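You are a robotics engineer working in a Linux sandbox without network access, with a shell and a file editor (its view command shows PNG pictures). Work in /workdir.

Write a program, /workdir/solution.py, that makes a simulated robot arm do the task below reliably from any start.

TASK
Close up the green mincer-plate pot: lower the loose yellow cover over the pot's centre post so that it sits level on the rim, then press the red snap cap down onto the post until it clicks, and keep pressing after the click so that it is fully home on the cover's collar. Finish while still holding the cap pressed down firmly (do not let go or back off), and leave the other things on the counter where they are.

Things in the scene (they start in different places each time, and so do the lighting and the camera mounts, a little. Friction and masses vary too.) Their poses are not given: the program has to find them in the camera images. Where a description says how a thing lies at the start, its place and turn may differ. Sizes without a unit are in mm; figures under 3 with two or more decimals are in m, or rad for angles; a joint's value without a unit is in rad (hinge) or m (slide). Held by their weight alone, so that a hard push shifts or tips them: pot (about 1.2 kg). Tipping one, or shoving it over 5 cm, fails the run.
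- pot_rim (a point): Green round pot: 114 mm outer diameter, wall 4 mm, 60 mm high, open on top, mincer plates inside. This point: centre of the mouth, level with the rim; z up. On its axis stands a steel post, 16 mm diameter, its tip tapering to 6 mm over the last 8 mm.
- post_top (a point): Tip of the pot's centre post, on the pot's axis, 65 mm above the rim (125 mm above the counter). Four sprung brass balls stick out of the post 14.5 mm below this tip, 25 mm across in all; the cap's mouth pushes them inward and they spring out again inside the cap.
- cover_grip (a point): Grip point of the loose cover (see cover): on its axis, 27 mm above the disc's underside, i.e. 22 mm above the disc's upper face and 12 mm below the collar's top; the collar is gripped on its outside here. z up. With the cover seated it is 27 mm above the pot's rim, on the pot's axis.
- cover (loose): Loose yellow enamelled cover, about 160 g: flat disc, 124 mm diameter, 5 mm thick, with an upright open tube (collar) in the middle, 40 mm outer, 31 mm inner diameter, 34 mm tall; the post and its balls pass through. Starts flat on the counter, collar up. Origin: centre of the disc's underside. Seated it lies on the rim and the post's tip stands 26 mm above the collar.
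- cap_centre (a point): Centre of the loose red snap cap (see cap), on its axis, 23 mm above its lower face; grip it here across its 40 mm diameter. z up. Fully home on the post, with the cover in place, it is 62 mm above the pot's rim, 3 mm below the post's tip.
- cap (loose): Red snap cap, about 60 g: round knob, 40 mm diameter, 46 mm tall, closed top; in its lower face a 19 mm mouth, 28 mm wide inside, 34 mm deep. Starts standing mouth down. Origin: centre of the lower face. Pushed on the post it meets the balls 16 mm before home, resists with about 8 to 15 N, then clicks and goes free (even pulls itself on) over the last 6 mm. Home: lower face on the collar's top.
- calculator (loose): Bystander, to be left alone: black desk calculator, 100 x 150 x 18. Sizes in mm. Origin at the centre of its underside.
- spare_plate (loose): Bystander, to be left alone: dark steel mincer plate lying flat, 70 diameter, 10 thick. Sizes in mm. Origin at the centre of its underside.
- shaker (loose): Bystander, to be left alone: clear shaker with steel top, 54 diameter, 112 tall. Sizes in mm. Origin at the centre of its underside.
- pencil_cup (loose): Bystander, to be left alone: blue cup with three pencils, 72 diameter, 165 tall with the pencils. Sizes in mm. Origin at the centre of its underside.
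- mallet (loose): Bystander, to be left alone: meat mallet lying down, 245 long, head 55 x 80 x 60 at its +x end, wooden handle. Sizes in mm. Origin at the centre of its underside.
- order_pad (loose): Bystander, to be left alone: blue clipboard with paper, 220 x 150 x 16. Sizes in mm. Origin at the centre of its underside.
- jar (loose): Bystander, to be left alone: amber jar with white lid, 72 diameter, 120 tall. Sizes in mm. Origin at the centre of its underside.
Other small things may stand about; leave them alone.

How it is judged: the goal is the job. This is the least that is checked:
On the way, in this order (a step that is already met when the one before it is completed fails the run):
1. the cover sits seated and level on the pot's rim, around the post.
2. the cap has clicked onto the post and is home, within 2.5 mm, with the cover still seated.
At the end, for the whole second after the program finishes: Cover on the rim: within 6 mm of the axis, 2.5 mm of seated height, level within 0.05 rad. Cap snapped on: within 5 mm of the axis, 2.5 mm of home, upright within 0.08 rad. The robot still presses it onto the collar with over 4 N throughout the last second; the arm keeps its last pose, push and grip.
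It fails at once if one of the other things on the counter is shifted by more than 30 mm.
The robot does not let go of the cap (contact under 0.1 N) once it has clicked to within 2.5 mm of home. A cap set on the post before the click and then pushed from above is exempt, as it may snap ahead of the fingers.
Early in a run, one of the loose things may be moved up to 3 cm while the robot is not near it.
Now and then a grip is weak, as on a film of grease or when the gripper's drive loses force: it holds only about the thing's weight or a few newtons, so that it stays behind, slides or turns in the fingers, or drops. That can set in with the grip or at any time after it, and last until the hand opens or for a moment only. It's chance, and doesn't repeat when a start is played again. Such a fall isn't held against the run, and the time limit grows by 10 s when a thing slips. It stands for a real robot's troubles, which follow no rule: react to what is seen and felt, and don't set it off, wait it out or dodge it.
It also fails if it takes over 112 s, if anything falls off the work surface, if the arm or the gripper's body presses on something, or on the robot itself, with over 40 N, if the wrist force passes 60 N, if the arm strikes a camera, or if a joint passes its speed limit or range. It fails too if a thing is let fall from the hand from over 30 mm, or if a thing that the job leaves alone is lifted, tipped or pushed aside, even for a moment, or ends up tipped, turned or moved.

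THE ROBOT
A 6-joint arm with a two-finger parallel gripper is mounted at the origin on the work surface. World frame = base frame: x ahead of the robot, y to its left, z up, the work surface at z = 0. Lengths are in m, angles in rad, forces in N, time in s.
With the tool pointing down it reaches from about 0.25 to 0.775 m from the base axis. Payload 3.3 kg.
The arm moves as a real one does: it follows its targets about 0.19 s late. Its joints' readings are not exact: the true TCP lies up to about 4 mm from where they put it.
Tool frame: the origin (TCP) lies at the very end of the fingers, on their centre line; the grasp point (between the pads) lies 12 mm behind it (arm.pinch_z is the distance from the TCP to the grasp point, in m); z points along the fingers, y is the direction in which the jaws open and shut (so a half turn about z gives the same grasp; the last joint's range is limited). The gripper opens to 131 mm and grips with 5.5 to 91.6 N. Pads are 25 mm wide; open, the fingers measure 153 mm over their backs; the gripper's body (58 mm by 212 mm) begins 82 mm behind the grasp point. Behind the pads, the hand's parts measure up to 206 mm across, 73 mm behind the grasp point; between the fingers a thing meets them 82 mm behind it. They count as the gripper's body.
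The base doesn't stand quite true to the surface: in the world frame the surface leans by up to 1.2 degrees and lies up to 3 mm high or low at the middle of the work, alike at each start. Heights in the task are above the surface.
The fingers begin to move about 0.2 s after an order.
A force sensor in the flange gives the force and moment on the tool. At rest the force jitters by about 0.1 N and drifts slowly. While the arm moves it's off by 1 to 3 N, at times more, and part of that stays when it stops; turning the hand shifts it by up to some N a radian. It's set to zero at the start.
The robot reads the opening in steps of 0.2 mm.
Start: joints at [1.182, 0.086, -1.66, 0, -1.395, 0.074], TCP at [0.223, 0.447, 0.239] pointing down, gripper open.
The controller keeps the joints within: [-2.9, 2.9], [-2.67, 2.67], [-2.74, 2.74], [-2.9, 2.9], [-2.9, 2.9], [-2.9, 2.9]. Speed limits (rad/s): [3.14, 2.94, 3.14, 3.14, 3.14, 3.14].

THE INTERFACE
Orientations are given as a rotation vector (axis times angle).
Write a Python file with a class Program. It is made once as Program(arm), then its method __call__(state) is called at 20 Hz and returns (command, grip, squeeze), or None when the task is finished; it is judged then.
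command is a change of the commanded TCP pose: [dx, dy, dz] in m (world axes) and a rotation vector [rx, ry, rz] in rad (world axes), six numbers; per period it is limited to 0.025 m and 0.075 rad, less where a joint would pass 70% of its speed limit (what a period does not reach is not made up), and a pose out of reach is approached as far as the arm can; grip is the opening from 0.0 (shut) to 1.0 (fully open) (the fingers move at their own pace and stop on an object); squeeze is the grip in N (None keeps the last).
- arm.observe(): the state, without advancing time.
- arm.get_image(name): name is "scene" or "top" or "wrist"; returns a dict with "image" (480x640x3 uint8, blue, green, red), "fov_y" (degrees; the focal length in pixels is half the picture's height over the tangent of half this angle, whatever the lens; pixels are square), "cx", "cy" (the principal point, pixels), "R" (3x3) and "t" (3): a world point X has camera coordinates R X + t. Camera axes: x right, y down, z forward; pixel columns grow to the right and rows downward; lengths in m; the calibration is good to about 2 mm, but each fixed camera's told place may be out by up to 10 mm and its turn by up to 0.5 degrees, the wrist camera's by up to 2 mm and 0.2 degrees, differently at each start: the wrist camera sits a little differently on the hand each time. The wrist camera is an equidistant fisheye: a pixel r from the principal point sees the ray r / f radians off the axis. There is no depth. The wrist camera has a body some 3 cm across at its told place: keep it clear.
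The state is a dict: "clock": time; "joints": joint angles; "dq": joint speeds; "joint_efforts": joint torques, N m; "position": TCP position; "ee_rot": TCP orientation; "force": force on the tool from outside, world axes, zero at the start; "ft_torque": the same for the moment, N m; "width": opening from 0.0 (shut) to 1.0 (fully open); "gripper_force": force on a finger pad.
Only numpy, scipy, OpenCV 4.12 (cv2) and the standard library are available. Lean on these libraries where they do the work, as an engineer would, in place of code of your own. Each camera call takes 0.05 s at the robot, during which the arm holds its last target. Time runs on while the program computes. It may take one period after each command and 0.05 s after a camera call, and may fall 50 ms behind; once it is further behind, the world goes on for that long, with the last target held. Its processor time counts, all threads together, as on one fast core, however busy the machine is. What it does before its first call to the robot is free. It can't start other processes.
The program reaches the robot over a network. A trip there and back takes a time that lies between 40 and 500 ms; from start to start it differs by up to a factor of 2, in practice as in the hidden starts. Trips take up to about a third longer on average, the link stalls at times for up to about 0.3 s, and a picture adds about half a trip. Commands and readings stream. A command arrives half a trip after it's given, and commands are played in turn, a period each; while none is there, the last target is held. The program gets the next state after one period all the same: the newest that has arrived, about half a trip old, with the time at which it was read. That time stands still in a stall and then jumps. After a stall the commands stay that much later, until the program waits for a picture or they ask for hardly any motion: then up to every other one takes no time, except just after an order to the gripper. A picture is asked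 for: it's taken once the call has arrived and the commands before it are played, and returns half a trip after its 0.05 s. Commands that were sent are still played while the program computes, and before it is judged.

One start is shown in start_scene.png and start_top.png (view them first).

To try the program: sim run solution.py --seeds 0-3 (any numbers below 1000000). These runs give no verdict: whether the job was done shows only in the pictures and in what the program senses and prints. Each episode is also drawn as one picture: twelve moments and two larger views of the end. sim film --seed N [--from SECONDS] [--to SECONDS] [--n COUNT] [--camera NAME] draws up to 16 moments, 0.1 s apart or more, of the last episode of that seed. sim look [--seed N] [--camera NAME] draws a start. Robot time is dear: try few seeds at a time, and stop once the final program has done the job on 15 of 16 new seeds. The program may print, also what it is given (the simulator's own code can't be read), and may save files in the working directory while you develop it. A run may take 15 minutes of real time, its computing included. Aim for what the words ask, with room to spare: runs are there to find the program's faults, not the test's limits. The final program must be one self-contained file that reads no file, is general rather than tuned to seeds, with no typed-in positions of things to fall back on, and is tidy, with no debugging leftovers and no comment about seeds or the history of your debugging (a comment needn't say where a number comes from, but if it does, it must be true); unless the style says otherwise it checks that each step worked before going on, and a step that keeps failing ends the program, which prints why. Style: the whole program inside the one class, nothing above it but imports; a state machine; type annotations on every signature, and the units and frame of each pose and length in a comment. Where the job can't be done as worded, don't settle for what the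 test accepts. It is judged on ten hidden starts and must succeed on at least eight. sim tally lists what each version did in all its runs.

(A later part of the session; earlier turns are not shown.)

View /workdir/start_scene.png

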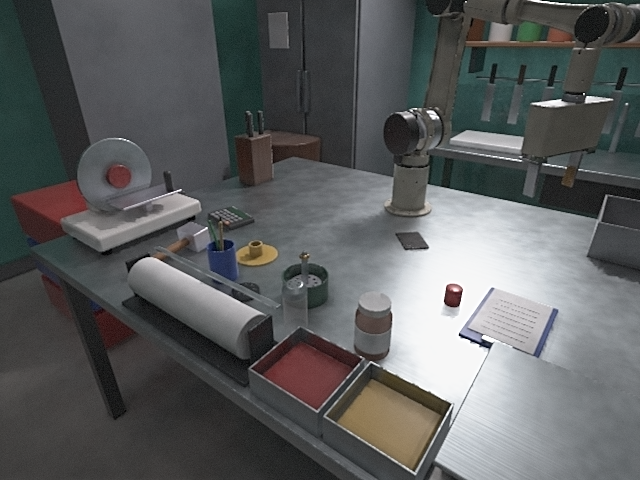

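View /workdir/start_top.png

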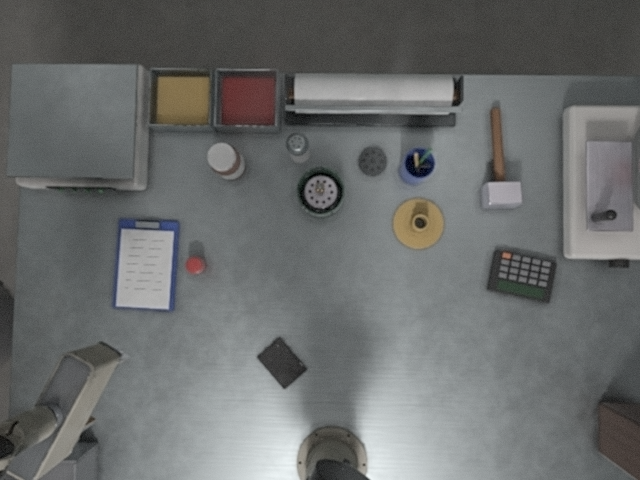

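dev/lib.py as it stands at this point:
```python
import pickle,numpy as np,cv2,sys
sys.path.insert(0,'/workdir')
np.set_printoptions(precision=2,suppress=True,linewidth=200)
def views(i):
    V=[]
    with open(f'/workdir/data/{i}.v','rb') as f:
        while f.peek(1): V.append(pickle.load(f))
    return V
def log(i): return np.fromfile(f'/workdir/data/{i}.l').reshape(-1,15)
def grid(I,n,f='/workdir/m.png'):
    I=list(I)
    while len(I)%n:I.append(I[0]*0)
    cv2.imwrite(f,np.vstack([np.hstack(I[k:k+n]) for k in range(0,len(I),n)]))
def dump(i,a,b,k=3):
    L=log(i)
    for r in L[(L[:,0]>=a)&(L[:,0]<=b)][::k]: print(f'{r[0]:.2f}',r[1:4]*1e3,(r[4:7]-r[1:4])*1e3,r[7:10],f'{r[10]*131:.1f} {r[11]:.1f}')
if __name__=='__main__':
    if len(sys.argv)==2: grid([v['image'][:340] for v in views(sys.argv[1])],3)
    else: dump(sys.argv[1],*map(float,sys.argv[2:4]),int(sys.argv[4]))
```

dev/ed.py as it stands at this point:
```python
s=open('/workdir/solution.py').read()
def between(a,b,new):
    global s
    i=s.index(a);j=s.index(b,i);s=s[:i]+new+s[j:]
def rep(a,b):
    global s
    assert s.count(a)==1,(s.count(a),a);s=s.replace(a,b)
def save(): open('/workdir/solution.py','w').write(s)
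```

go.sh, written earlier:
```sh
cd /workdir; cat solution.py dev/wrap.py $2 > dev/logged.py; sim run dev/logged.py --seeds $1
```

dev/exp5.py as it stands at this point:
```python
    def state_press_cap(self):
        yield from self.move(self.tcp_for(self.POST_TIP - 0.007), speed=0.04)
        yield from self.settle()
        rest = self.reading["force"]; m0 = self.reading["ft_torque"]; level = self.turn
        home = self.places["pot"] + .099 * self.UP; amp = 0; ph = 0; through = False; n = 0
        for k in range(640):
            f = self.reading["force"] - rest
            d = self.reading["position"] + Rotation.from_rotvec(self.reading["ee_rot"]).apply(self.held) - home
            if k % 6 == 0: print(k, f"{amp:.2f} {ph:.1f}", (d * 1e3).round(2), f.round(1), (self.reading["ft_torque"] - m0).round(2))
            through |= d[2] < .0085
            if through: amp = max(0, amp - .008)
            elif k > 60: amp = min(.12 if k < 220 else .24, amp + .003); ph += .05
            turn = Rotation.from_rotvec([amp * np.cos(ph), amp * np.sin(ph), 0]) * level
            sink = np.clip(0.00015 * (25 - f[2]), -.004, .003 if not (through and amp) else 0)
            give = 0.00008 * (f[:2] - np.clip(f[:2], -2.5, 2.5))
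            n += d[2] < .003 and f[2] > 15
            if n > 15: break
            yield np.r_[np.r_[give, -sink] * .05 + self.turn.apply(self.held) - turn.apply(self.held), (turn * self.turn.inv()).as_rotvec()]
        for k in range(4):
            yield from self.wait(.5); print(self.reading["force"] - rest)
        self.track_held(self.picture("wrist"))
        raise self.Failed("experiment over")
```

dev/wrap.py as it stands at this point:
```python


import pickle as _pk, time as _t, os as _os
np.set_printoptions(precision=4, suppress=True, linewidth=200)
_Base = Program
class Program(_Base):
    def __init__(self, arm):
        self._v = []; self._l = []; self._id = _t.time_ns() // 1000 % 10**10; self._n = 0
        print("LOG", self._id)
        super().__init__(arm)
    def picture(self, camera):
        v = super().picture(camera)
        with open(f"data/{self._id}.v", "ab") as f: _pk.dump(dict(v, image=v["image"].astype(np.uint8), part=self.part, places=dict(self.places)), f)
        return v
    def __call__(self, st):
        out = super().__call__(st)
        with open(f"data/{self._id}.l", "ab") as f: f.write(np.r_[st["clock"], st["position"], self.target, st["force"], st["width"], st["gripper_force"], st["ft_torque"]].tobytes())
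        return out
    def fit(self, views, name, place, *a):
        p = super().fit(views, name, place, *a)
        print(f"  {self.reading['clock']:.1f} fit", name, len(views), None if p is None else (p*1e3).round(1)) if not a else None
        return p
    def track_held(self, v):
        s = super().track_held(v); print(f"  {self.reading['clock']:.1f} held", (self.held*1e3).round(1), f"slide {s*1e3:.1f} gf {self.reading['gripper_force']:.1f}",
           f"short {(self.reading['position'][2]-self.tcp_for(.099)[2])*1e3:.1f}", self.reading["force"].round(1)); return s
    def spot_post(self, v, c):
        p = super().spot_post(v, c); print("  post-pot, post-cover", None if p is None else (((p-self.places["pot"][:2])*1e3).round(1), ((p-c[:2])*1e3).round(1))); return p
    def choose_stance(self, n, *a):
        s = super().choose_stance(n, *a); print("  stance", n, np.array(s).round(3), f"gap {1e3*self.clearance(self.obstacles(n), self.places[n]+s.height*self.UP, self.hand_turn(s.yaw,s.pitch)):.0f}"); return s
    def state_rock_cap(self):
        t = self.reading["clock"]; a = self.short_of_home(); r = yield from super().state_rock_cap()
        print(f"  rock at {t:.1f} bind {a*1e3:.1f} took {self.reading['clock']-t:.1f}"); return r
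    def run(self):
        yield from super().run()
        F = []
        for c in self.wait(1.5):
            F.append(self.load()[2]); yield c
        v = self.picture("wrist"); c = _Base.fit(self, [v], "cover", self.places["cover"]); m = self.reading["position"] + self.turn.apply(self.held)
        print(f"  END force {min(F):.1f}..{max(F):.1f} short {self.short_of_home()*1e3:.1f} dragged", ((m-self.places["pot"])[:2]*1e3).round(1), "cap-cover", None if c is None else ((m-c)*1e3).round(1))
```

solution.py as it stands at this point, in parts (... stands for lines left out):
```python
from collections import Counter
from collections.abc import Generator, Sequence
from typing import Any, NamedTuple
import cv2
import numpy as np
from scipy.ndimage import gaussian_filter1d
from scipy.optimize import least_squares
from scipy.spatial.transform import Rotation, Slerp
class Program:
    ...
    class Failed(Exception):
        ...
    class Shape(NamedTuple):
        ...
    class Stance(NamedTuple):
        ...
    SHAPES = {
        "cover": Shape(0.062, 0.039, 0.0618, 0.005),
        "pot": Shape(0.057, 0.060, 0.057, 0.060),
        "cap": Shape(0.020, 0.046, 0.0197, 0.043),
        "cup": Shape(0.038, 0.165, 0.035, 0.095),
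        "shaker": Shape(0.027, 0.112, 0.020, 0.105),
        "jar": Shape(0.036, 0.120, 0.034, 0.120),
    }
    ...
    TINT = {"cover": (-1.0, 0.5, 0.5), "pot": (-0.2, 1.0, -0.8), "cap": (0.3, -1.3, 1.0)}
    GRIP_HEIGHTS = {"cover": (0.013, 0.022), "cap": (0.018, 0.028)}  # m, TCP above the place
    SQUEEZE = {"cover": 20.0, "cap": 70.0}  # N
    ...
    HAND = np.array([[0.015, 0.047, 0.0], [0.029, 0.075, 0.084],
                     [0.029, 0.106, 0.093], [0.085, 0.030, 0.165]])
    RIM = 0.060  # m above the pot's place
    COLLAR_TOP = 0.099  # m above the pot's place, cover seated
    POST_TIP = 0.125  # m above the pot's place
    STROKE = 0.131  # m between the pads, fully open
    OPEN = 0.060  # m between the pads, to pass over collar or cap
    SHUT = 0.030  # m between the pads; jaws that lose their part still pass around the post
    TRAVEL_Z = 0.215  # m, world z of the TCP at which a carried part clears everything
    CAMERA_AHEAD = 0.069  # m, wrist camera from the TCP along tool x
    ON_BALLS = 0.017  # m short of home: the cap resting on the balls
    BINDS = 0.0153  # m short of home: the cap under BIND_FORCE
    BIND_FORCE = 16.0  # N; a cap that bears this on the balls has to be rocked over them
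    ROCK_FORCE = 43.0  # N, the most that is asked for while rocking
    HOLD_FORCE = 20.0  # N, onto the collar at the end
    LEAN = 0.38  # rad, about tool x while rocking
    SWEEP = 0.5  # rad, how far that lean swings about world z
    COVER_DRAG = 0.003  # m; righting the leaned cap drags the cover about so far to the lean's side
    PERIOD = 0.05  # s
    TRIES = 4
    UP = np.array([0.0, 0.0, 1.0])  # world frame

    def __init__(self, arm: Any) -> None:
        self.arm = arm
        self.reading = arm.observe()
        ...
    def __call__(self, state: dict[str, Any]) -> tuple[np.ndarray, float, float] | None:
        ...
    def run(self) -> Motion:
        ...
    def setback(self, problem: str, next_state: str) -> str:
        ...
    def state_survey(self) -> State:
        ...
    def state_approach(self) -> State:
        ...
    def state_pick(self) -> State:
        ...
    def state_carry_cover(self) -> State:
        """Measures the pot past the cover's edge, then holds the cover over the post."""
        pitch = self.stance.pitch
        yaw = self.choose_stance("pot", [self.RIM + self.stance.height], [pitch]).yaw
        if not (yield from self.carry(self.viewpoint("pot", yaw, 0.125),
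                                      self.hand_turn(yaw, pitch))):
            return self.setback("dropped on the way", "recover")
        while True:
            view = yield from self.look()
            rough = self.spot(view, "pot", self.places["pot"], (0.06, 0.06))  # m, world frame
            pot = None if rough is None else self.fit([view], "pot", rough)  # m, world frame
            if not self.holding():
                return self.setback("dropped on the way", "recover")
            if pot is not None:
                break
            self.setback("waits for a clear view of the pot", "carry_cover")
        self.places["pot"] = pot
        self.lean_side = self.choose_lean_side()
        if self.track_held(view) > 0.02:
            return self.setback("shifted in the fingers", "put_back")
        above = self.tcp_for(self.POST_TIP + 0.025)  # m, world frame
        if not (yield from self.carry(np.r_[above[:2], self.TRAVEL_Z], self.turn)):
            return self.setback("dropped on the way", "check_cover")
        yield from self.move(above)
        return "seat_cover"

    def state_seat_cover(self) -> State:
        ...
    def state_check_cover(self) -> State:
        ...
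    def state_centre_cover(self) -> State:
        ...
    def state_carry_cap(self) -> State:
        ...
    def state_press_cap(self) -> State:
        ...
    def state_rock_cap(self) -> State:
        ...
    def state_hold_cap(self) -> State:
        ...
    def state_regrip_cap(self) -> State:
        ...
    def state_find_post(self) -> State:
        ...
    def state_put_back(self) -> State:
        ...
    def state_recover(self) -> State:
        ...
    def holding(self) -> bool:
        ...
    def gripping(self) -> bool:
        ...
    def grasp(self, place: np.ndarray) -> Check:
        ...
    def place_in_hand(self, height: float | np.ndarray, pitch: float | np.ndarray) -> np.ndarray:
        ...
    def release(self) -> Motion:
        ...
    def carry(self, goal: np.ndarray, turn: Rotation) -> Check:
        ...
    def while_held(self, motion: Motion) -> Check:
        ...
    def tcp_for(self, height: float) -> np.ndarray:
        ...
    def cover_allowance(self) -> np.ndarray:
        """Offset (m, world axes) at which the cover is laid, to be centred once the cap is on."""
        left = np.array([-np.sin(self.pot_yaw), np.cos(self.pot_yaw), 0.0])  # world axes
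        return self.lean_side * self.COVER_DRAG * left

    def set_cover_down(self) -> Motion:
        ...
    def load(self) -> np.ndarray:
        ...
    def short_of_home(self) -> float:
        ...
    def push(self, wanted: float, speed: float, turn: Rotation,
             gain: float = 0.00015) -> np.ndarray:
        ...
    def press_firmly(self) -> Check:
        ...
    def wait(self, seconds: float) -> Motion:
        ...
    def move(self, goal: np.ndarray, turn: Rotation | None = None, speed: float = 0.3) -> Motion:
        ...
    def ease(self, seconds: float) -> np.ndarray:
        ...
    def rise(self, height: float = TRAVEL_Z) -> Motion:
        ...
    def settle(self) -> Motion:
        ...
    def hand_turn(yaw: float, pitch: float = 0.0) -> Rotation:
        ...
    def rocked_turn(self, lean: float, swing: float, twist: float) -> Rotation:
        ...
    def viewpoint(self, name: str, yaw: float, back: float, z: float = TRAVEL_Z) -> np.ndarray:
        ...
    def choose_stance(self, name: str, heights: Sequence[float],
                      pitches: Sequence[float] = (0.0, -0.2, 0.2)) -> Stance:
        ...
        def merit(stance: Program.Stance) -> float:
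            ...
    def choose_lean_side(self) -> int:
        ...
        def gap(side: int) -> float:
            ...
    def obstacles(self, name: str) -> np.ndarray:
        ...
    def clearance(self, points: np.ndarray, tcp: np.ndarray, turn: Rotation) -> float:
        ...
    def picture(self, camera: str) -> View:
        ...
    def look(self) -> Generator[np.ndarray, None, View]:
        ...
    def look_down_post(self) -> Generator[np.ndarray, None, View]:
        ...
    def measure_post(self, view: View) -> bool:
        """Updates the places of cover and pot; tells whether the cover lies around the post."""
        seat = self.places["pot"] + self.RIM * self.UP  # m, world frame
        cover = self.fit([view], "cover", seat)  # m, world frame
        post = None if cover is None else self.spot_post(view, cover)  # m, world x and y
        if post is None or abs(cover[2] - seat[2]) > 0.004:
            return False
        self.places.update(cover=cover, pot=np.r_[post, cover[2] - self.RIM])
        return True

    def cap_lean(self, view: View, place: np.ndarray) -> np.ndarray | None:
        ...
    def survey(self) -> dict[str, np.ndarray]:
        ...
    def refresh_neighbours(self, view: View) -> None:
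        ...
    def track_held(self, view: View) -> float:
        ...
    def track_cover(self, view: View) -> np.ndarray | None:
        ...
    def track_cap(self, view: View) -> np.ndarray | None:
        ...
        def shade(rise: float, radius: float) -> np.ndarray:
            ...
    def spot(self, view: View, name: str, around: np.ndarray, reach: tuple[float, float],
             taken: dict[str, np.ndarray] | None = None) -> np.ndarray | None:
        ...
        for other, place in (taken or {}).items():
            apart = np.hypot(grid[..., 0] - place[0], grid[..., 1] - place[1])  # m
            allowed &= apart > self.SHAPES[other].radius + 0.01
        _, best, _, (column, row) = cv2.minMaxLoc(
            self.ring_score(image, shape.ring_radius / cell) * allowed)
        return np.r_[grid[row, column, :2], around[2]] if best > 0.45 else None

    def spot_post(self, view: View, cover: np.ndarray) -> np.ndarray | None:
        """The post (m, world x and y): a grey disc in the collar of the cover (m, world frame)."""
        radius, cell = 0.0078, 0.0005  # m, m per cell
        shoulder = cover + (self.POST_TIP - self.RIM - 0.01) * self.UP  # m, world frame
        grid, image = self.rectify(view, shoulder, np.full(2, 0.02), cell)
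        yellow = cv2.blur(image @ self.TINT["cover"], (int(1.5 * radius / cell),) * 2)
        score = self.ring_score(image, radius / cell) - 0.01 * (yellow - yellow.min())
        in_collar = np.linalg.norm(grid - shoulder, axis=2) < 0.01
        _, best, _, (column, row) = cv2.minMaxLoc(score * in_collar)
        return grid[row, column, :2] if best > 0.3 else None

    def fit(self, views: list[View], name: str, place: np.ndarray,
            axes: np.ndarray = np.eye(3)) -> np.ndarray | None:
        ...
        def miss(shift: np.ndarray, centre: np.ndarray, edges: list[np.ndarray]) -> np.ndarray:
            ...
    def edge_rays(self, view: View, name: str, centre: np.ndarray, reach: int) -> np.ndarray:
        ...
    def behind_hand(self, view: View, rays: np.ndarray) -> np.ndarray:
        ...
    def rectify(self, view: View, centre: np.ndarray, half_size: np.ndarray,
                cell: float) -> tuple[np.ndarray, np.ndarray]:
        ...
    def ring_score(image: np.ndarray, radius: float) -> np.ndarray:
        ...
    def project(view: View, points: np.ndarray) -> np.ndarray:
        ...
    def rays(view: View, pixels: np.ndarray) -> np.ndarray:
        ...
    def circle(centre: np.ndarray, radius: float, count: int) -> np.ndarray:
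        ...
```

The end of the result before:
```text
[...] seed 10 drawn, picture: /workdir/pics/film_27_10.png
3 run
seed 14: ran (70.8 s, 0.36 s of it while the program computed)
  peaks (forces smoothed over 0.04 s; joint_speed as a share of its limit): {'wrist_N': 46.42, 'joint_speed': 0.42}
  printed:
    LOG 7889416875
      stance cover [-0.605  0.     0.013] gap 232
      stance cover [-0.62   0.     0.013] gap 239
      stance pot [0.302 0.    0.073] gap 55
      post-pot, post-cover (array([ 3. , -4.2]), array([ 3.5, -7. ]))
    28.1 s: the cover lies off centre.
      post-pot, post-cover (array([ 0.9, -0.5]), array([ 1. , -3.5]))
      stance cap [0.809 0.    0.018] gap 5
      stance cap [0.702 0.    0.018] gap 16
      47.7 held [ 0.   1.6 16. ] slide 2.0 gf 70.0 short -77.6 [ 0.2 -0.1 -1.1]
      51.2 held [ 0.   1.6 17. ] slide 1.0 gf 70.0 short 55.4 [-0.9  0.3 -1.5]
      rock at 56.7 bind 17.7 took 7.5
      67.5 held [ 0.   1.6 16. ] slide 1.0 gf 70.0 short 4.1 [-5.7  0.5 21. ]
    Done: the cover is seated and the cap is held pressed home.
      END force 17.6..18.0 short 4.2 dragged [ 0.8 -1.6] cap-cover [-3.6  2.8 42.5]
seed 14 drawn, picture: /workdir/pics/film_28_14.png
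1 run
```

```bash
cd /workdir; cat > dev/exp9.py <<'E'
    COVER_DRAG = 0.0
    def rep(self, tag):
        yield from self.wait(.4)
        v = self.picture("wrist"); c = _Base.fit(self, [v], "cover", self.places["cover"]); R = Rotation.from_rotvec(self.reading["ee_rot"])
        m = self.reading["position"] + R.apply(self.held); Z = Rotation.from_euler("z", -self.y0)
        print(tag, "cover-cap", None if c is None else (Z.apply(c - m) * 1e3).round(1), "cap-pot0", (Z.apply(m - self.places["pot"] - [0, 0, .099]) * 1e3).round(1), "load", Z.apply(self.load()).round(1))
    def go(self, rx, ry, tw, T, F=15):
        goal = Rotation.from_euler("z", self.y0) * Rotation.from_rotvec([rx, ry, 0]) * Rotation.from_euler("z", tw) * self.hand_turn(0, self.stance.pitch)
        for turn in Slerp([0, 1], Rotation.concatenate([self.turn, goal]))(self.ease(T)):
            yield self.push(F, 0.006, turn, gain=0.0002)
    def state_hold_cap(self):
        self.y0 = (self.turn * self.hand_turn(0.0, self.stance.pitch).inv()).as_euler("xyz")[2]; s = self.lean_side
        print("side", s, "(lean toward", -s, "y)")
        yield from self.rep("clicked")
        for a in (.3, .2, .1, 0):
            yield from self.go(s * a, 0, 0, .8); yield from self.rep(f"lean {a}")
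        for d in (1, 1, -1):
            yield from self.go(0, .07, 0, .6); yield from self.go(0, .07, .25 * d, .8); yield from self.go(0, 0, .25 * d, .6); yield from self.rep(f"pitch+twist {d}")
            yield from self.go(0, 0, 0, .6)
        for d in (1, -1):
            yield from self.go(.15 * d, 0, 0, 1); yield from self.rep(f"roll {d}"); yield from self.go(0, 0, 0, 1); yield from self.rep("back")
        raise self.Failed("experiment over")
E
bash dev/go.sh 8 dev/exp9.py | grep -v -e ' fit ' -e 'gf 20' -e stance; python3 - <<'E'
import sys;sys.path.insert(0,'dev')
from lib import *
from solution import *
import glob
P=Program.__new__(Program)
v=views(6311831739)[-1];v['image']=v['image'].astype(np.float32);r=v['reading'];R=Rotation.from_rotvec(r['ee_rot'])
print('lean .2 run',(P.fit([v],'cover',v['places']['cover'])-r['position']-R.apply([0,.0015,.018]))*1e3)
O=[]
for i in (8557773556,8557954182,8557934038,8557937759,7366895066,7366911523,7366796663,7753934626,7821545402,7821566893,7821744082,7889416875):
    for v in views(i):
        r=v['reading']
        if v['part']=='cover' and v['fisheye'] and r['width']>.4 and .16<r['position'][2]<.2:
            v['image']=v['image'].astype(np.float32);pot=v['places']['pot'];c=P.fit([v],'cover',pot+[0,0,.06]);p=P.spot_post(v,c)
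            g,im=P.rectify(v,pot+[0,0,.115],[.02,.02],.00015);cv2.circle(im,tuple(((p-pot[:2]+.02)/.00015).astype(int)),52,(0,0,255));O.append(im.astype(np.uint8))
grid(O,5)
E
```

View /workdir/m.png

```text
seed 8: ran (74.39 s, 0.34 s of it while the program computed)
  peaks (forces smoothed over 0.04 s; joint_speed as a share of its limit): {'wrist_N': 38.86, 'joint_speed': 0.42}
  printed:
    LOG 8270127865
      post-pot, post-cover (array([0.7, 0.3]), array([0.5, 1. ]))
      33.1 held [ 0.   0.6 17. ] slide 1.0 gf 70.0 short -78.0 [-2.5  6.1 -1.3]
      36.6 held [ 0.   0.6 18. ] slide 1.0 gf 70.0 short 54.5 [-2.6  6.2 -0.8]
      rock at 41.9 bind 15.2 took 5.4
    side -1 (lean toward 1 y)
    clicked cover-cap [  1.2   1.4 -44.5] cap-pot0 [-1.7  1.8  8.8] load [  0.4   0.2 -10.8]
    lean 0.3 cover-cap [  1.3   0.9 -42.8] cap-pot0 [-0.   0.8  6.8] load [-0.7  0.1 -9.8]
    lean 0.2 cover-cap [  1.3   1.7 -42.1] cap-pot0 [-0.4  0.7  4.1] load [0.5 3.1 8.3]
    lean 0.1 cover-cap [  0.3   1.2 -41. ] cap-pot0 [0.4 0.8 2.9] load [-2.3  0.3 -2.4]
    lean 0 cover-cap [  1.    1.  -38.4] cap-pot0 [-0.   0.8  0.6] load [-1.2  1.9  6.1]
    pitch+twist 1 cover-cap [  2.    0.6 -38.5] cap-pot0 [0.2 0.2 0.6] load [ 0.5 -3.5  6.3]
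    pitch+twist 1 cover-cap [  2.3   0.5 -38.6] cap-pot0 [0.  0.2 0.6] load [-0.4 -4.   8.1]
    pitch+twist -1 cover-cap [  2.6   0.2 -38.7] cap-pot0 [-0.5  0.5  0.6] load [3.7 0.8 2.6]
    roll 1 cover-cap [  1.8  -1.2 -40.5] cap-pot0 [0.6 2.1 2.6] load [-5.4 -0.4 27.9]
    back cover-cap [  3.   -0.7 -38.6] cap-pot0 [-0.7  1.1  0.6] load [-0.8 -1.6  0.7]
    roll -1 cover-cap [  1.6  -0.2 -40.8] cap-pot0 [ 0.8 -0.   2.8] load [-6.2 -1.3 24.9]
    back cover-cap [  3.   -0.6 -38.7] cap-pot0 [-0.7  1.   0.7] load [-0.5 -1.1 -0.2]
    Stopped in hold_cap: experiment over.
      END force -0.3..0.1 short 0.7 dragged [-0.8  0.8] cap-cover [-3.  -0.  38.7]
seed 8 drawn, picture: /workdir/pics/film_29_8.png
1 run
lean .2 run [  0.9   -3.36 -42.54]
```

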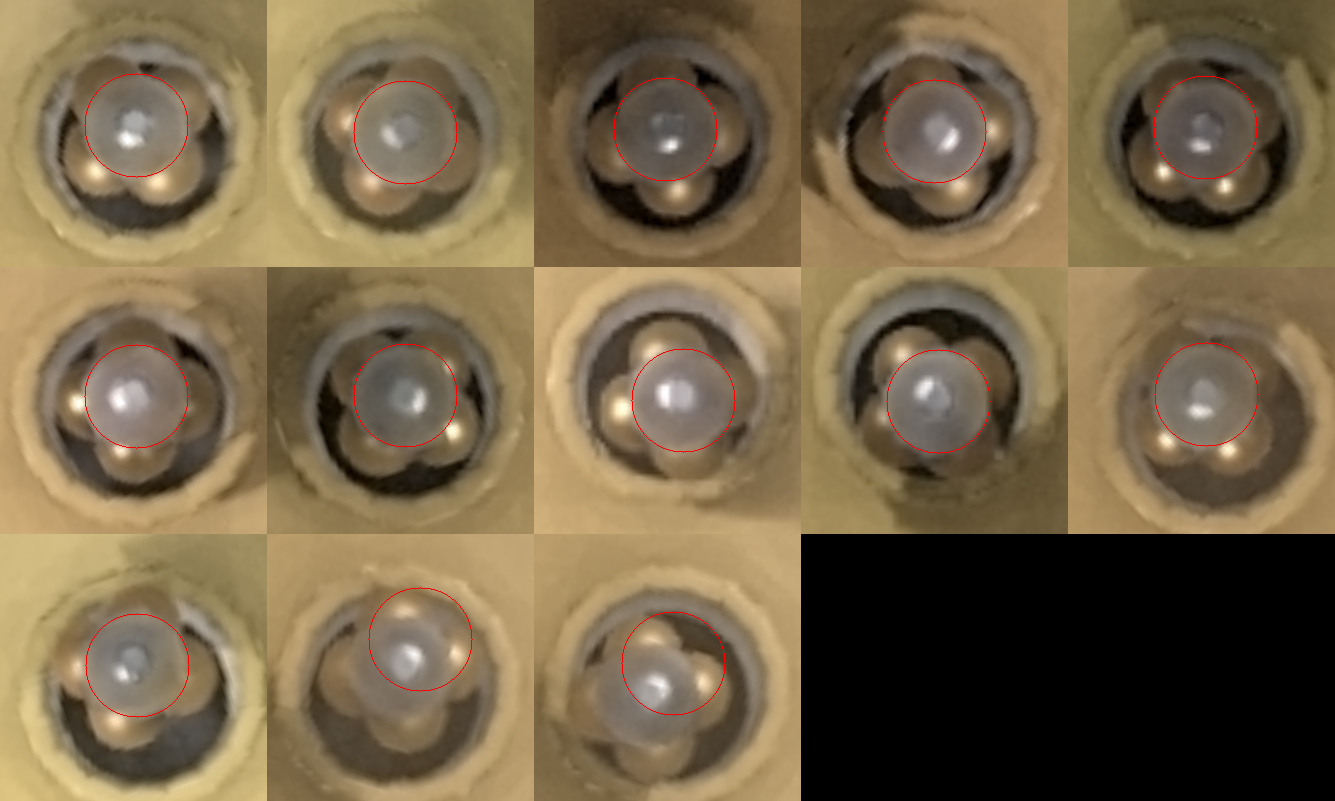

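```bash
cd /workdir; cat > dev/edit3.py <<'E'
from ed import *
between('    def spot_post','    def fit(','''    def spot_post(self, view: View, pot: np.ndarray) -> np.ndarray | None:
        """The post (m, world x and y) near a pot's place (m, world frame).

        It shows as a grey disc, with four brass balls around it at an unknown turn.
        """
        radius, cell = 0.0078, 0.0004  # m, m per cell
        shoulder = pot + (self.POST_TIP - 0.012) * self.UP  # m, world frame
        grid, image = self.rectify(view, shoulder, np.full(2, 0.022), cell)
        brass = np.clip(np.log((image[..., 2] + 20) / (image[..., 0] + 20)), 0.0, 0.4)
        x, y = np.meshgrid(*2 * [np.arange(-31, 32) * cell])  # m from the post's axis
        off_axis = np.hypot(x, y)  # m
        disc = off_axis < radius - cell
        contrasts = []
        for turn in np.linspace(0, np.pi / 2, 9, endpoint=False):  # rad
            angle = (np.arctan2(y, x) - turn) % (np.pi / 2) - np.pi / 4  # rad from a ball
            balls = (np.abs(off_axis * np.exp(1j * angle) - 0.007) < 0.005) & (off_axis > 0.0085)
            contrasts.append(cv2.filter2D(brass, -1, balls / balls.sum() - disc / disc.sum()))
        score = np.max(contrasts, axis=0) * np.maximum(self.ring_score(image, radius / cell), 0)
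        near = np.linalg.norm(grid - shoulder, axis=2) < 0.009
        _, best, _, (column, row) = cv2.minMaxLoc(score * near)
        return grid[row, column, :2] if best > 0.02 else None

''')
rep('''        post = None if cover is None else self.spot_post(view, cover)  # m, world x and y
        if post is None or abs(cover[2] - seat[2]) > 0.004:
            return False
''','''        if cover is None or abs(cover[2] - seat[2]) > 0.004:
            return False
        post = self.spot_post(view, cover - self.RIM * self.UP)  # m, world x and y
        if post is None:
            return False
''')
rep('''        self.places["pot"] = pot
''','''        post = self.spot_post(view, pot)  # m, world x and y; it leans with the counter
        if post is not None and np.linalg.norm(post - pot[:2]) < 0.003:
            pot[:2] = post
        self.places["pot"] = pot
''')
rep('''    COVER_DRAG = 0.003  # m; righting the leaned cap drags the cover about so far to the lean's side
''','''    COVER_OFFSET = 0.0017  # m from the post, away from that lean
''')
rep("self.COVER_DRAG","self.COVER_OFFSET")
rep('''        """Offset (m, world axes) at which the cover is laid, to be centred once the cap is on."""
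''','''        """Offset (m, world axes) from the post at which the cover is laid.

        With it, the leaned cap's low edge lands squarely on the collar's wall when it clicks,
        instead of slipping into the collar and shoving the cover aside.
        """
''')
save()
E
python3 dev/edit3.py; cat > dev/t5.py <<'E'
from lib import *
exec(open('/workdir/solution.py').read().replace("        return grid[row, column, :2] if best > 0.02","        self.b=best\n        return grid[row, column, :2] if best > 0.0"))
P=Program.__new__(Program);O=[]
for i in (8557773556,8557954182,8557934038,8557937759,7366895066,7366911523,7366796663,7753934626,7821545402,7821566893,7821744082,7889416875):
    V=views(i)
    for k,v in enumerate(V):
        r=v['reading']
        if v['part']!='cover' or not v['fisheye']:continue
        if r['width']>.4 and .16<r['position'][2]<.2: pot=v['places']['pot']
        elif r['width']<.4 and r['position'][2]>.2: pot=V[k+1]['places']['pot']
        else: continue
        v['image']=v['image'].astype(np.float32);p=P.spot_post(v,pot);print(i,k,(p-pot[:2])*1e3,round(P.b,3))
        g,im=P.rectify(v,pot+[0,0,.113],[.02,.02],.0002);cv2.circle(im,tuple(((p-pot[:2]+.02)/.0002).astype(int)),39,(0,0,255));O.append(im.astype(np.uint8))
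grid(O,8)
E
python3 dev/t5.py
```

View /workdir/m.png

```text
8557773556 4 [ 0.8 -2. ] 0.109
8557773556 6 [ 0.4 -1.2] 0.128
8557954182 4 [ 1.6 -0.8] 0.113
8557954182 6 [ 0.8 -0.4] 0.122
8557934038 4 [ 1.2 -0.4] 0.105
8557934038 6 [ 0.  -0.8] 0.107
8557937759 4 [0.8 0. ] 0.109
8557937759 6 [ 0.  -0.4] 0.148
7366895066 4 [ 1.6 -1.2] 0.064
7366895066 6 [ 0.4 -0.4] 0.133
7366911523 4 [ 1.2 -1.2] 0.153
7366911523 6 [ 0.4 -0.8] 0.125
7366796663 4 [ 0.8 -1.2] 0.097
7366796663 6 [ 0.4 -0.8] 0.107
7753934626 6 [ 2.  -1.2] 0.07
7753934626 8 [2.4 0. ] 0.103
7821545402 4 [ 1.6 -0.4] 0.144
7821545402 6 [0.4 0. ] 0.173
7821566893 4 [ 0.8 -2. ] 0.076
7821566893 6 [ 0.4 -0.8] 0.115
7821744082 4 [ 1.2 -1.2] 0.099
7821744082 6 [ 0.4 -0.8] 0.11
7889416875 4 [0.8 0. ] 0.051
7889416875 6 [0. 0.] 0.078
7889416875 7 [-3.2  4. ] 0.076
```

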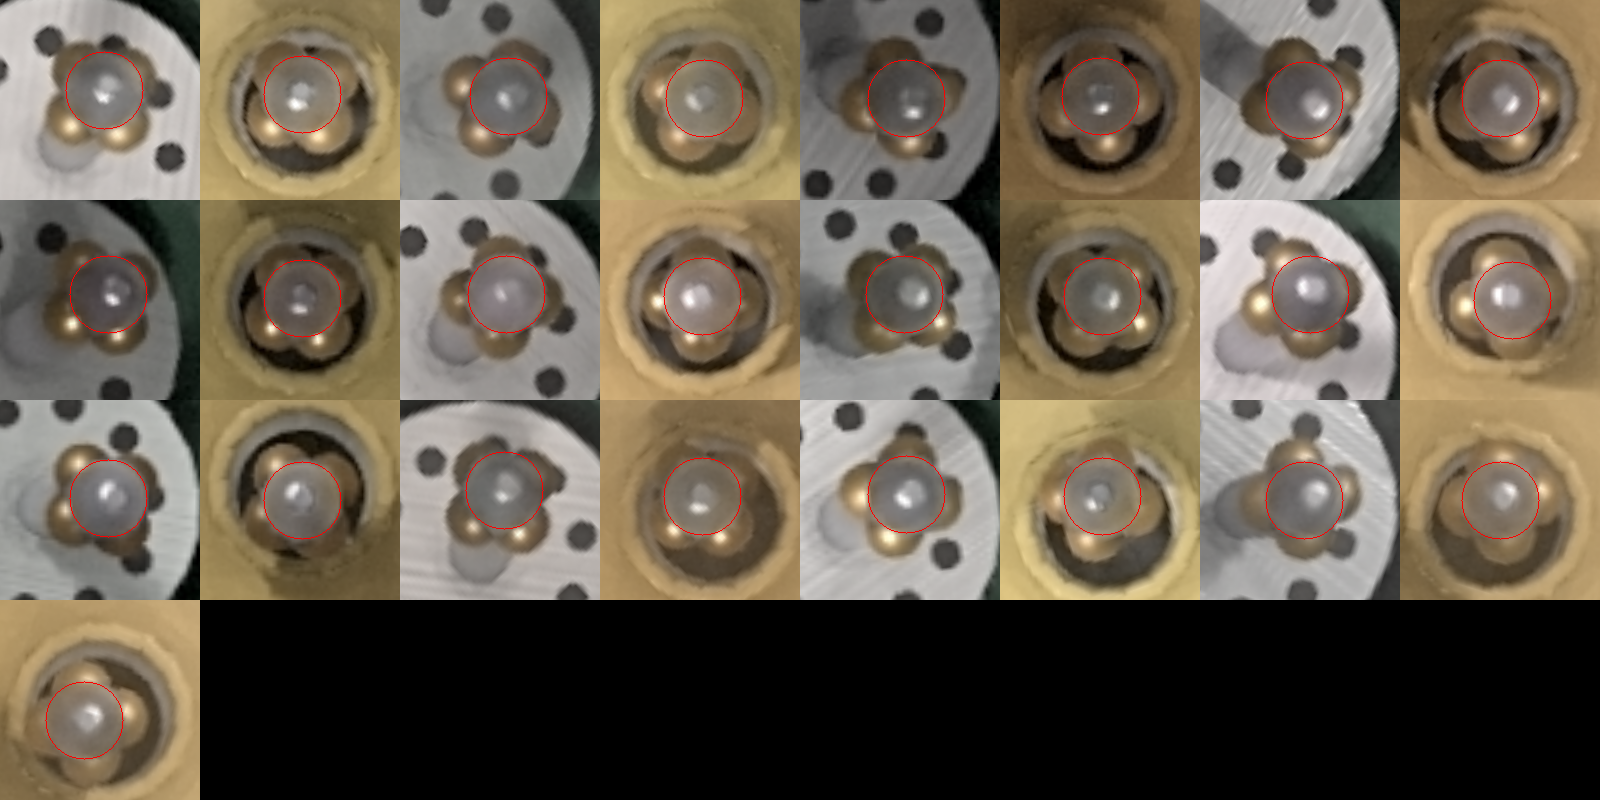

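```bash
cd /workdir; sed -i 's/(self.POST_TIP - 0.012)/(self.POST_TIP - 0.009)/' solution.py; sed -i 's/((m-c)\*1e3).round(1))$/(Rotation.from_euler("z",-self.pot_yaw).apply(m-c)*[1e3,1e3*self.lean_side,1e3]).round(1), "before", (Rotation.from_euler("z",-self.pot_yaw).apply(self.places["pot"]-self.places["cover"])*[1e3,1e3*self.lean_side,0]).round(1))/' dev/wrap.py; bash dev/go.sh 13-16 | grep -v -e ' fit ' -e 'gf 20' -e stance
```

```text
seed 13: ran (69.83 s, 0.36 s of it while the program computed)
  peaks (forces smoothed over 0.04 s; joint_speed as a share of its limit): {'wrist_N': 41.06, 'joint_speed': 0.42}
  printed:
    LOG 8622024543
      post-pot, post-cover (array([-10.4,  -8.1]), array([ 0.4, -1.2]))
      post-pot, post-cover (array([-0.3,  0.7]), array([-0.8, -0.4]))
    33.2 s: the cap was not gripped securely.
      46.5 held [ 0.   2.2 17. ] slide 1.0 gf 70.0 short -77.6 [ 5.1  2.6 -0.2]
      50.1 held [ 0.   2.2 17. ] slide 0.0 gf 70.0 short 55.0 [ 3.5  2.6 -0.1]
      rock at 55.0 bind 16.6 took 8.1
      66.6 held [ 0.   2.2 17. ] slide 0.0 gf 70.0 short 1.9 [-1.2  4.4 20. ]
    Done: the cover is seated and the cap is held pressed home.
      END force 20.8..21.1 short 1.9 dragged [-1.3 -0.5] cap-cover [ 1.9  3.9 40.4] before [-0.6 -0.6 -0. ]
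seed 14: ran (69.99 s, 0.36 s of it while the program computed)
  peaks (forces smoothed over 0.04 s; joint_speed as a share of its limit): {'wrist_N': 43.15, 'joint_speed': 0.41}
  printed:
    LOG 8622009393
      post-pot, post-cover (array([ -3.2, -12. ]), array([0.4, 0.4]))
      post-pot, post-cover (array([-0.5, -0.1]), array([-0.4, -1.6]))
    35.0 s: the cap is no longer where it was seen.
      44.2 held [ 0.   1.6 17. ] slide 1.0 gf 70.0 short -79.4 [-0.2  0.1 -1.4]
      47.9 held [ 0.   1.6 17. ] slide 0.0 gf 70.0 short 55.4 [ 0.4  0.4 -0.6]
      rock at 52.9 bind 17.2 took 7.8
      66.7 held [ 0.   1.6 16. ] slide 1.0 gf 70.0 short 3.5 [-5.  -0.8 19.2]
    Done: the cover is seated and the cap is held pressed home.
      END force 20.1..20.5 short 3.5 dragged [ 1.3 -0.2] cap-cover [ 0.6 -1.1 41.8] before [-0.9 -1.4 -0. ]
seed 15: ran (58.49 s, 0.38 s of it while the program computed)
  peaks (forces smoothed over 0.04 s; joint_speed as a share of its limit): {'wrist_N': 40.99, 'joint_speed': 0.42}
  printed:
    LOG 8622129065
      post-pot, post-cover (array([-5.2, -5. ]), array([0.4, 0. ]))
      post-pot, post-cover (array([-0.3,  0.4]), array([-0.8,  2.4]))
      32.9 held [ 0.  -0.7 18. ] slide 0.0 gf 70.0 short -79.0 [-0.3  0.6 -0.4]
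      36.8 held [ 0.  -0.7 19. ] slide 1.0 gf 70.0 short 53.4 [ 0.3 -1.1  0.4]
      rock at 42.3 bind 14.1 took 8.9
      55.3 held [ 0.  -0.7 19. ] slide 0.0 gf 70.0 short -0.6 [-2.7 -4.7 18.7]
    Done: the cover is seated and the cap is held pressed home.
      END force 18.2..18.5 short -0.6 dragged [0.1 0.6] cap-cover [ 0.6 -6.4 37. ] before [-0.1 -2.5 -0. ]
seed 16: ran (66.64 s, 0.38 s of it while the program computed)
  peaks (forces smoothed over 0.04 s; joint_speed as a share of its limit): {'wrist_N': 37.05, 'joint_speed': 0.42}
  printed:
    LOG 8622043049
    9.9 s: the cover was not gripped securely.
      post-pot, post-cover (array([3.1, 8.4]), array([0.8, 0. ]))
      post-pot, post-cover (array([0.2, 0.1]), array([ 0. , -1.2]))
      43.7 held [ 0.   0.9 17. ] slide 1.0 gf 70.0 short -77.0 [-3.8  1.7 -1. ]
      48.2 held [ 0.   0.9 18. ] slide 1.0 gf 70.0 short 54.5 [-4.6  4.  -0.3]
      rock at 53.6 bind 15.1 took 6.8
      63.5 held [ 0.   0.9 17. ] slide 1.0 gf 70.0 short 1.4 [-8.6  2.1 18. ]
    Done: the cover is seated and the cap is held pressed home.
      END force 18.4..18.8 short 1.4 dragged [ 0.8 -0.2] cap-cover [-0.3  0.3 39.2] before [ 0.6 -1.  -0. ]
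seed 13 drawn, picture: /workdir/pics/film_33_13.png
seed 14 drawn, picture: /workdir/pics/film_33_14.png
seed 15 drawn, picture: /workdir/pics/film_33_15.png
seed 16 drawn, picture: /workdir/pics/film_33_16.png
4 run
```

```bash
cd /workdir; sed -i 's/LEAN = 0.38 /LEAN = 0.24 /; s/ROCK_FORCE = 43.0/ROCK_FORCE = 46.0/; s/COVER_OFFSET = 0.0017/COVER_OFFSET = 0.0015/; s/BINDS = 0.0153/BINDS = 0.0147/' solution.py; bash dev/go.sh 13-16 | grep -v -e ' fit ' -e ' held ' -e stance -e post-pot; python3 - <<'E'
import sys;sys.path.insert(0,'dev')
from lib import *
from solution import *
P=Program.__new__(Program)
V=views(8622009393)[7:11]
grid([v['image'][:340] for v in V],2)
for v in V:v['image']=v['image'].astype(np.float32)
for k in(0,2):
    p=V[k+1]['places']['cap'];f=lambda a:None if a is None else a*1e3
    print(p*1e3,f(P.fit(V[k+1:k+2],'cap',p)),f(P.fit(V[k:k+2],'cap',p)),Rotation.from_rotvec(V[k+1]['reading']['ee_rot']).as_euler('xyz'))
dump(8622024543,31,34,6);dump(8622043049,7.5,11,6)
E
```

View /workdir/m.png

```text
seed 13: ran (74.27 s, 0.35 s of it while the program computed)
  peaks (forces smoothed over 0.04 s; joint_speed as a share of its limit): {'wrist_N': 49.28, 'joint_speed': 0.44}
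  printed:
    LOG 8730486845
    33.2 s: the cap was not gripped securely.
      rock at 54.8 bind 17.6 took 13.1
      END force 20.7..21.2 short 2.9 dragged [-1.1 -1.2] cap-cover [-0.3  1.6 41.3] before [-0.6 -0.6 -0. ]
seed 14: ran (69.23 s, 0.34 s of it while the program computed)
  peaks (forces smoothed over 0.04 s; joint_speed as a share of its limit): {'wrist_N': 48.61, 'joint_speed': 0.43}
  printed:
    LOG 8730336757
    34.6 s: the cap is no longer where it was seen.
      rock at 52.5 bind 17.2 took 10.2
      END force 18.7..19.1 short 2.5 dragged [-2.5  2. ] cap-cover [-2.3 -0.3 40.5] before [-0.9 -1.1 -0. ]
seed 15: ran (60.53 s, 0.35 s of it while the program computed)
  peaks (forces smoothed over 0.04 s; joint_speed as a share of its limit): {'wrist_N': 46.1, 'joint_speed': 0.43}
  printed:
    LOG 8730481020
      rock at 42.3 bind 14.9 took 12.0
      END force 19.8..20.2 short 1.2 dragged [-1.6 -0.3] cap-cover [-1.7 -0.2 39.1] before [-0.3 -1.2 -0. ]
seed 16: ran (72.07 s, 0.36 s of it while the program computed)
  peaks (forces smoothed over 0.04 s; joint_speed as a share of its limit): {'wrist_N': 45.63, 'joint_speed': 0.43}
  printed:
    LOG 8730440994
    33.7 s: the cap was not gripped securely.
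      rock at 54.2 bind 14.0 took 11.1
      END force 17.2..20.2 short 0.3 dragged [-1.1  0.7] cap-cover [-1.1 -0.1 38.3] before [ 0.3 -1.2 -0. ]
seed 13 drawn, picture: /workdir/pics/film_37_13.png
seed 14 drawn, picture: /workdir/pics/film_37_14.png
seed 15 drawn, picture: /workdir/pics/film_37_15.png
seed 16 drawn, picture: /workdir/pics/film_37_16.png
4 run
[608.43  63.54   0.99] [611.2   62.29   1.23] None [ 3.14 -0.    0.7 ]
[611.07  62.43  -0.29] [611.26  62.4    1.54] [611.14  62.45   1.29] [ 3.14 -0.    0.7 ]
31.02 [494.54  21.43  25.16] [ 0.66  1.15 -1.98] [4.42 2.33 0.43] 60.0 0.0
31.31 [495.64  22.64  24.19] [-0.44 -0.06 -1.02] [4.86 2.19 0.3 ] 60.0 0.0
31.63 [495.35  22.74  23.63] [-0.15 -0.17 -0.46] [4.85 2.24 0.25] 60.0 0.0
31.93 [495.35  22.74  23.62] [-0.14 -0.17 -0.44] [4.75 2.16 0.42] 43.8 0.0
32.22 [495.34  22.74  23.61] [-0.13 -0.16 -0.44] [4.88 1.95 0.43] 39.4 4.8
32.53 [495.35  22.74  23.61] [-0.15 -0.16 -0.44] [5.13 2.06 0.5 ] 39.5 3.4
32.82 [495.35  22.74  23.62] [-0.15 -0.17 -0.44] [5.25 2.22 0.54] 39.5 3.4
33.12 [495.34  22.74  23.61] [-0.14 -0.17 -0.43] [4.97 2.22 0.7 ] 39.5 3.4
33.43 [495.34  22.74  23.61] [-0.13 -0.17 -0.44] [5.02 2.21 0.63] 39.5 3.4
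33.72 [495.35  22.74  23.62] [-1.34 -2.07 -0.44] [4.96 2.33 0.52] 39.4 7.0
7.51 [649.72 275.92  24.81] [ 0.42  0.02 -9.04] [-1.47 -1.41  0.53] 60.0 0.0
7.83 [650.38 276.25  16.91] [-0.24 -0.31 -1.14] [-0.92 -0.59  0.02] 60.0 0.0
8.12 [650.41 276.26  16.61] [-0.27 -0.32 -0.85] [-0.35 -0.64 -0.2 ] 60.0 0.0
8.43 [650.22 276.17  16.14] [-0.08 -0.23 -0.38] [-0.51 -0.14  0.21] 60.0 0.0
8.72 [650.24 276.19  16.14] [-0.1  -0.25 -0.37] [-0.86 -0.25  0.01] 39.9 20.0
9.03 [650.24 276.18  16.12] [-0.1  -0.24 -0.36] [-0.81 -0.09  0.36] 39.0 5.7
9.32 [650.24 276.19  16.13] [-0.1  -0.25 -0.37] [-0.82  0.03  0.28] 39.0 5.7
9.62 [650.24 276.19  16.13] [-0.1  -0.25 -0.36] [-0.97 -0.14  0.33] 39.0 5.7
9.93 [650.23 276.19  16.13] [-0.09 -0.25 -0.36] [-0.79 -0.21  0.46] 39.0 5.7
10.22 [650.24 276.2   16.15] [-0.1  -0.26 -0.38] [-0.81 -0.3   0.42] 39.0 7.0
10.52 [650.24 276.19  16.13] [-0.1  -0.25 -0.36] [-0.76  0.08  0.4 ] 39.0 7.0
10.82 [650.24 276.2   16.13] [-0.1  -0.26 -0.37] [-0.85  0.16  0.53] 39.0 7.0
```

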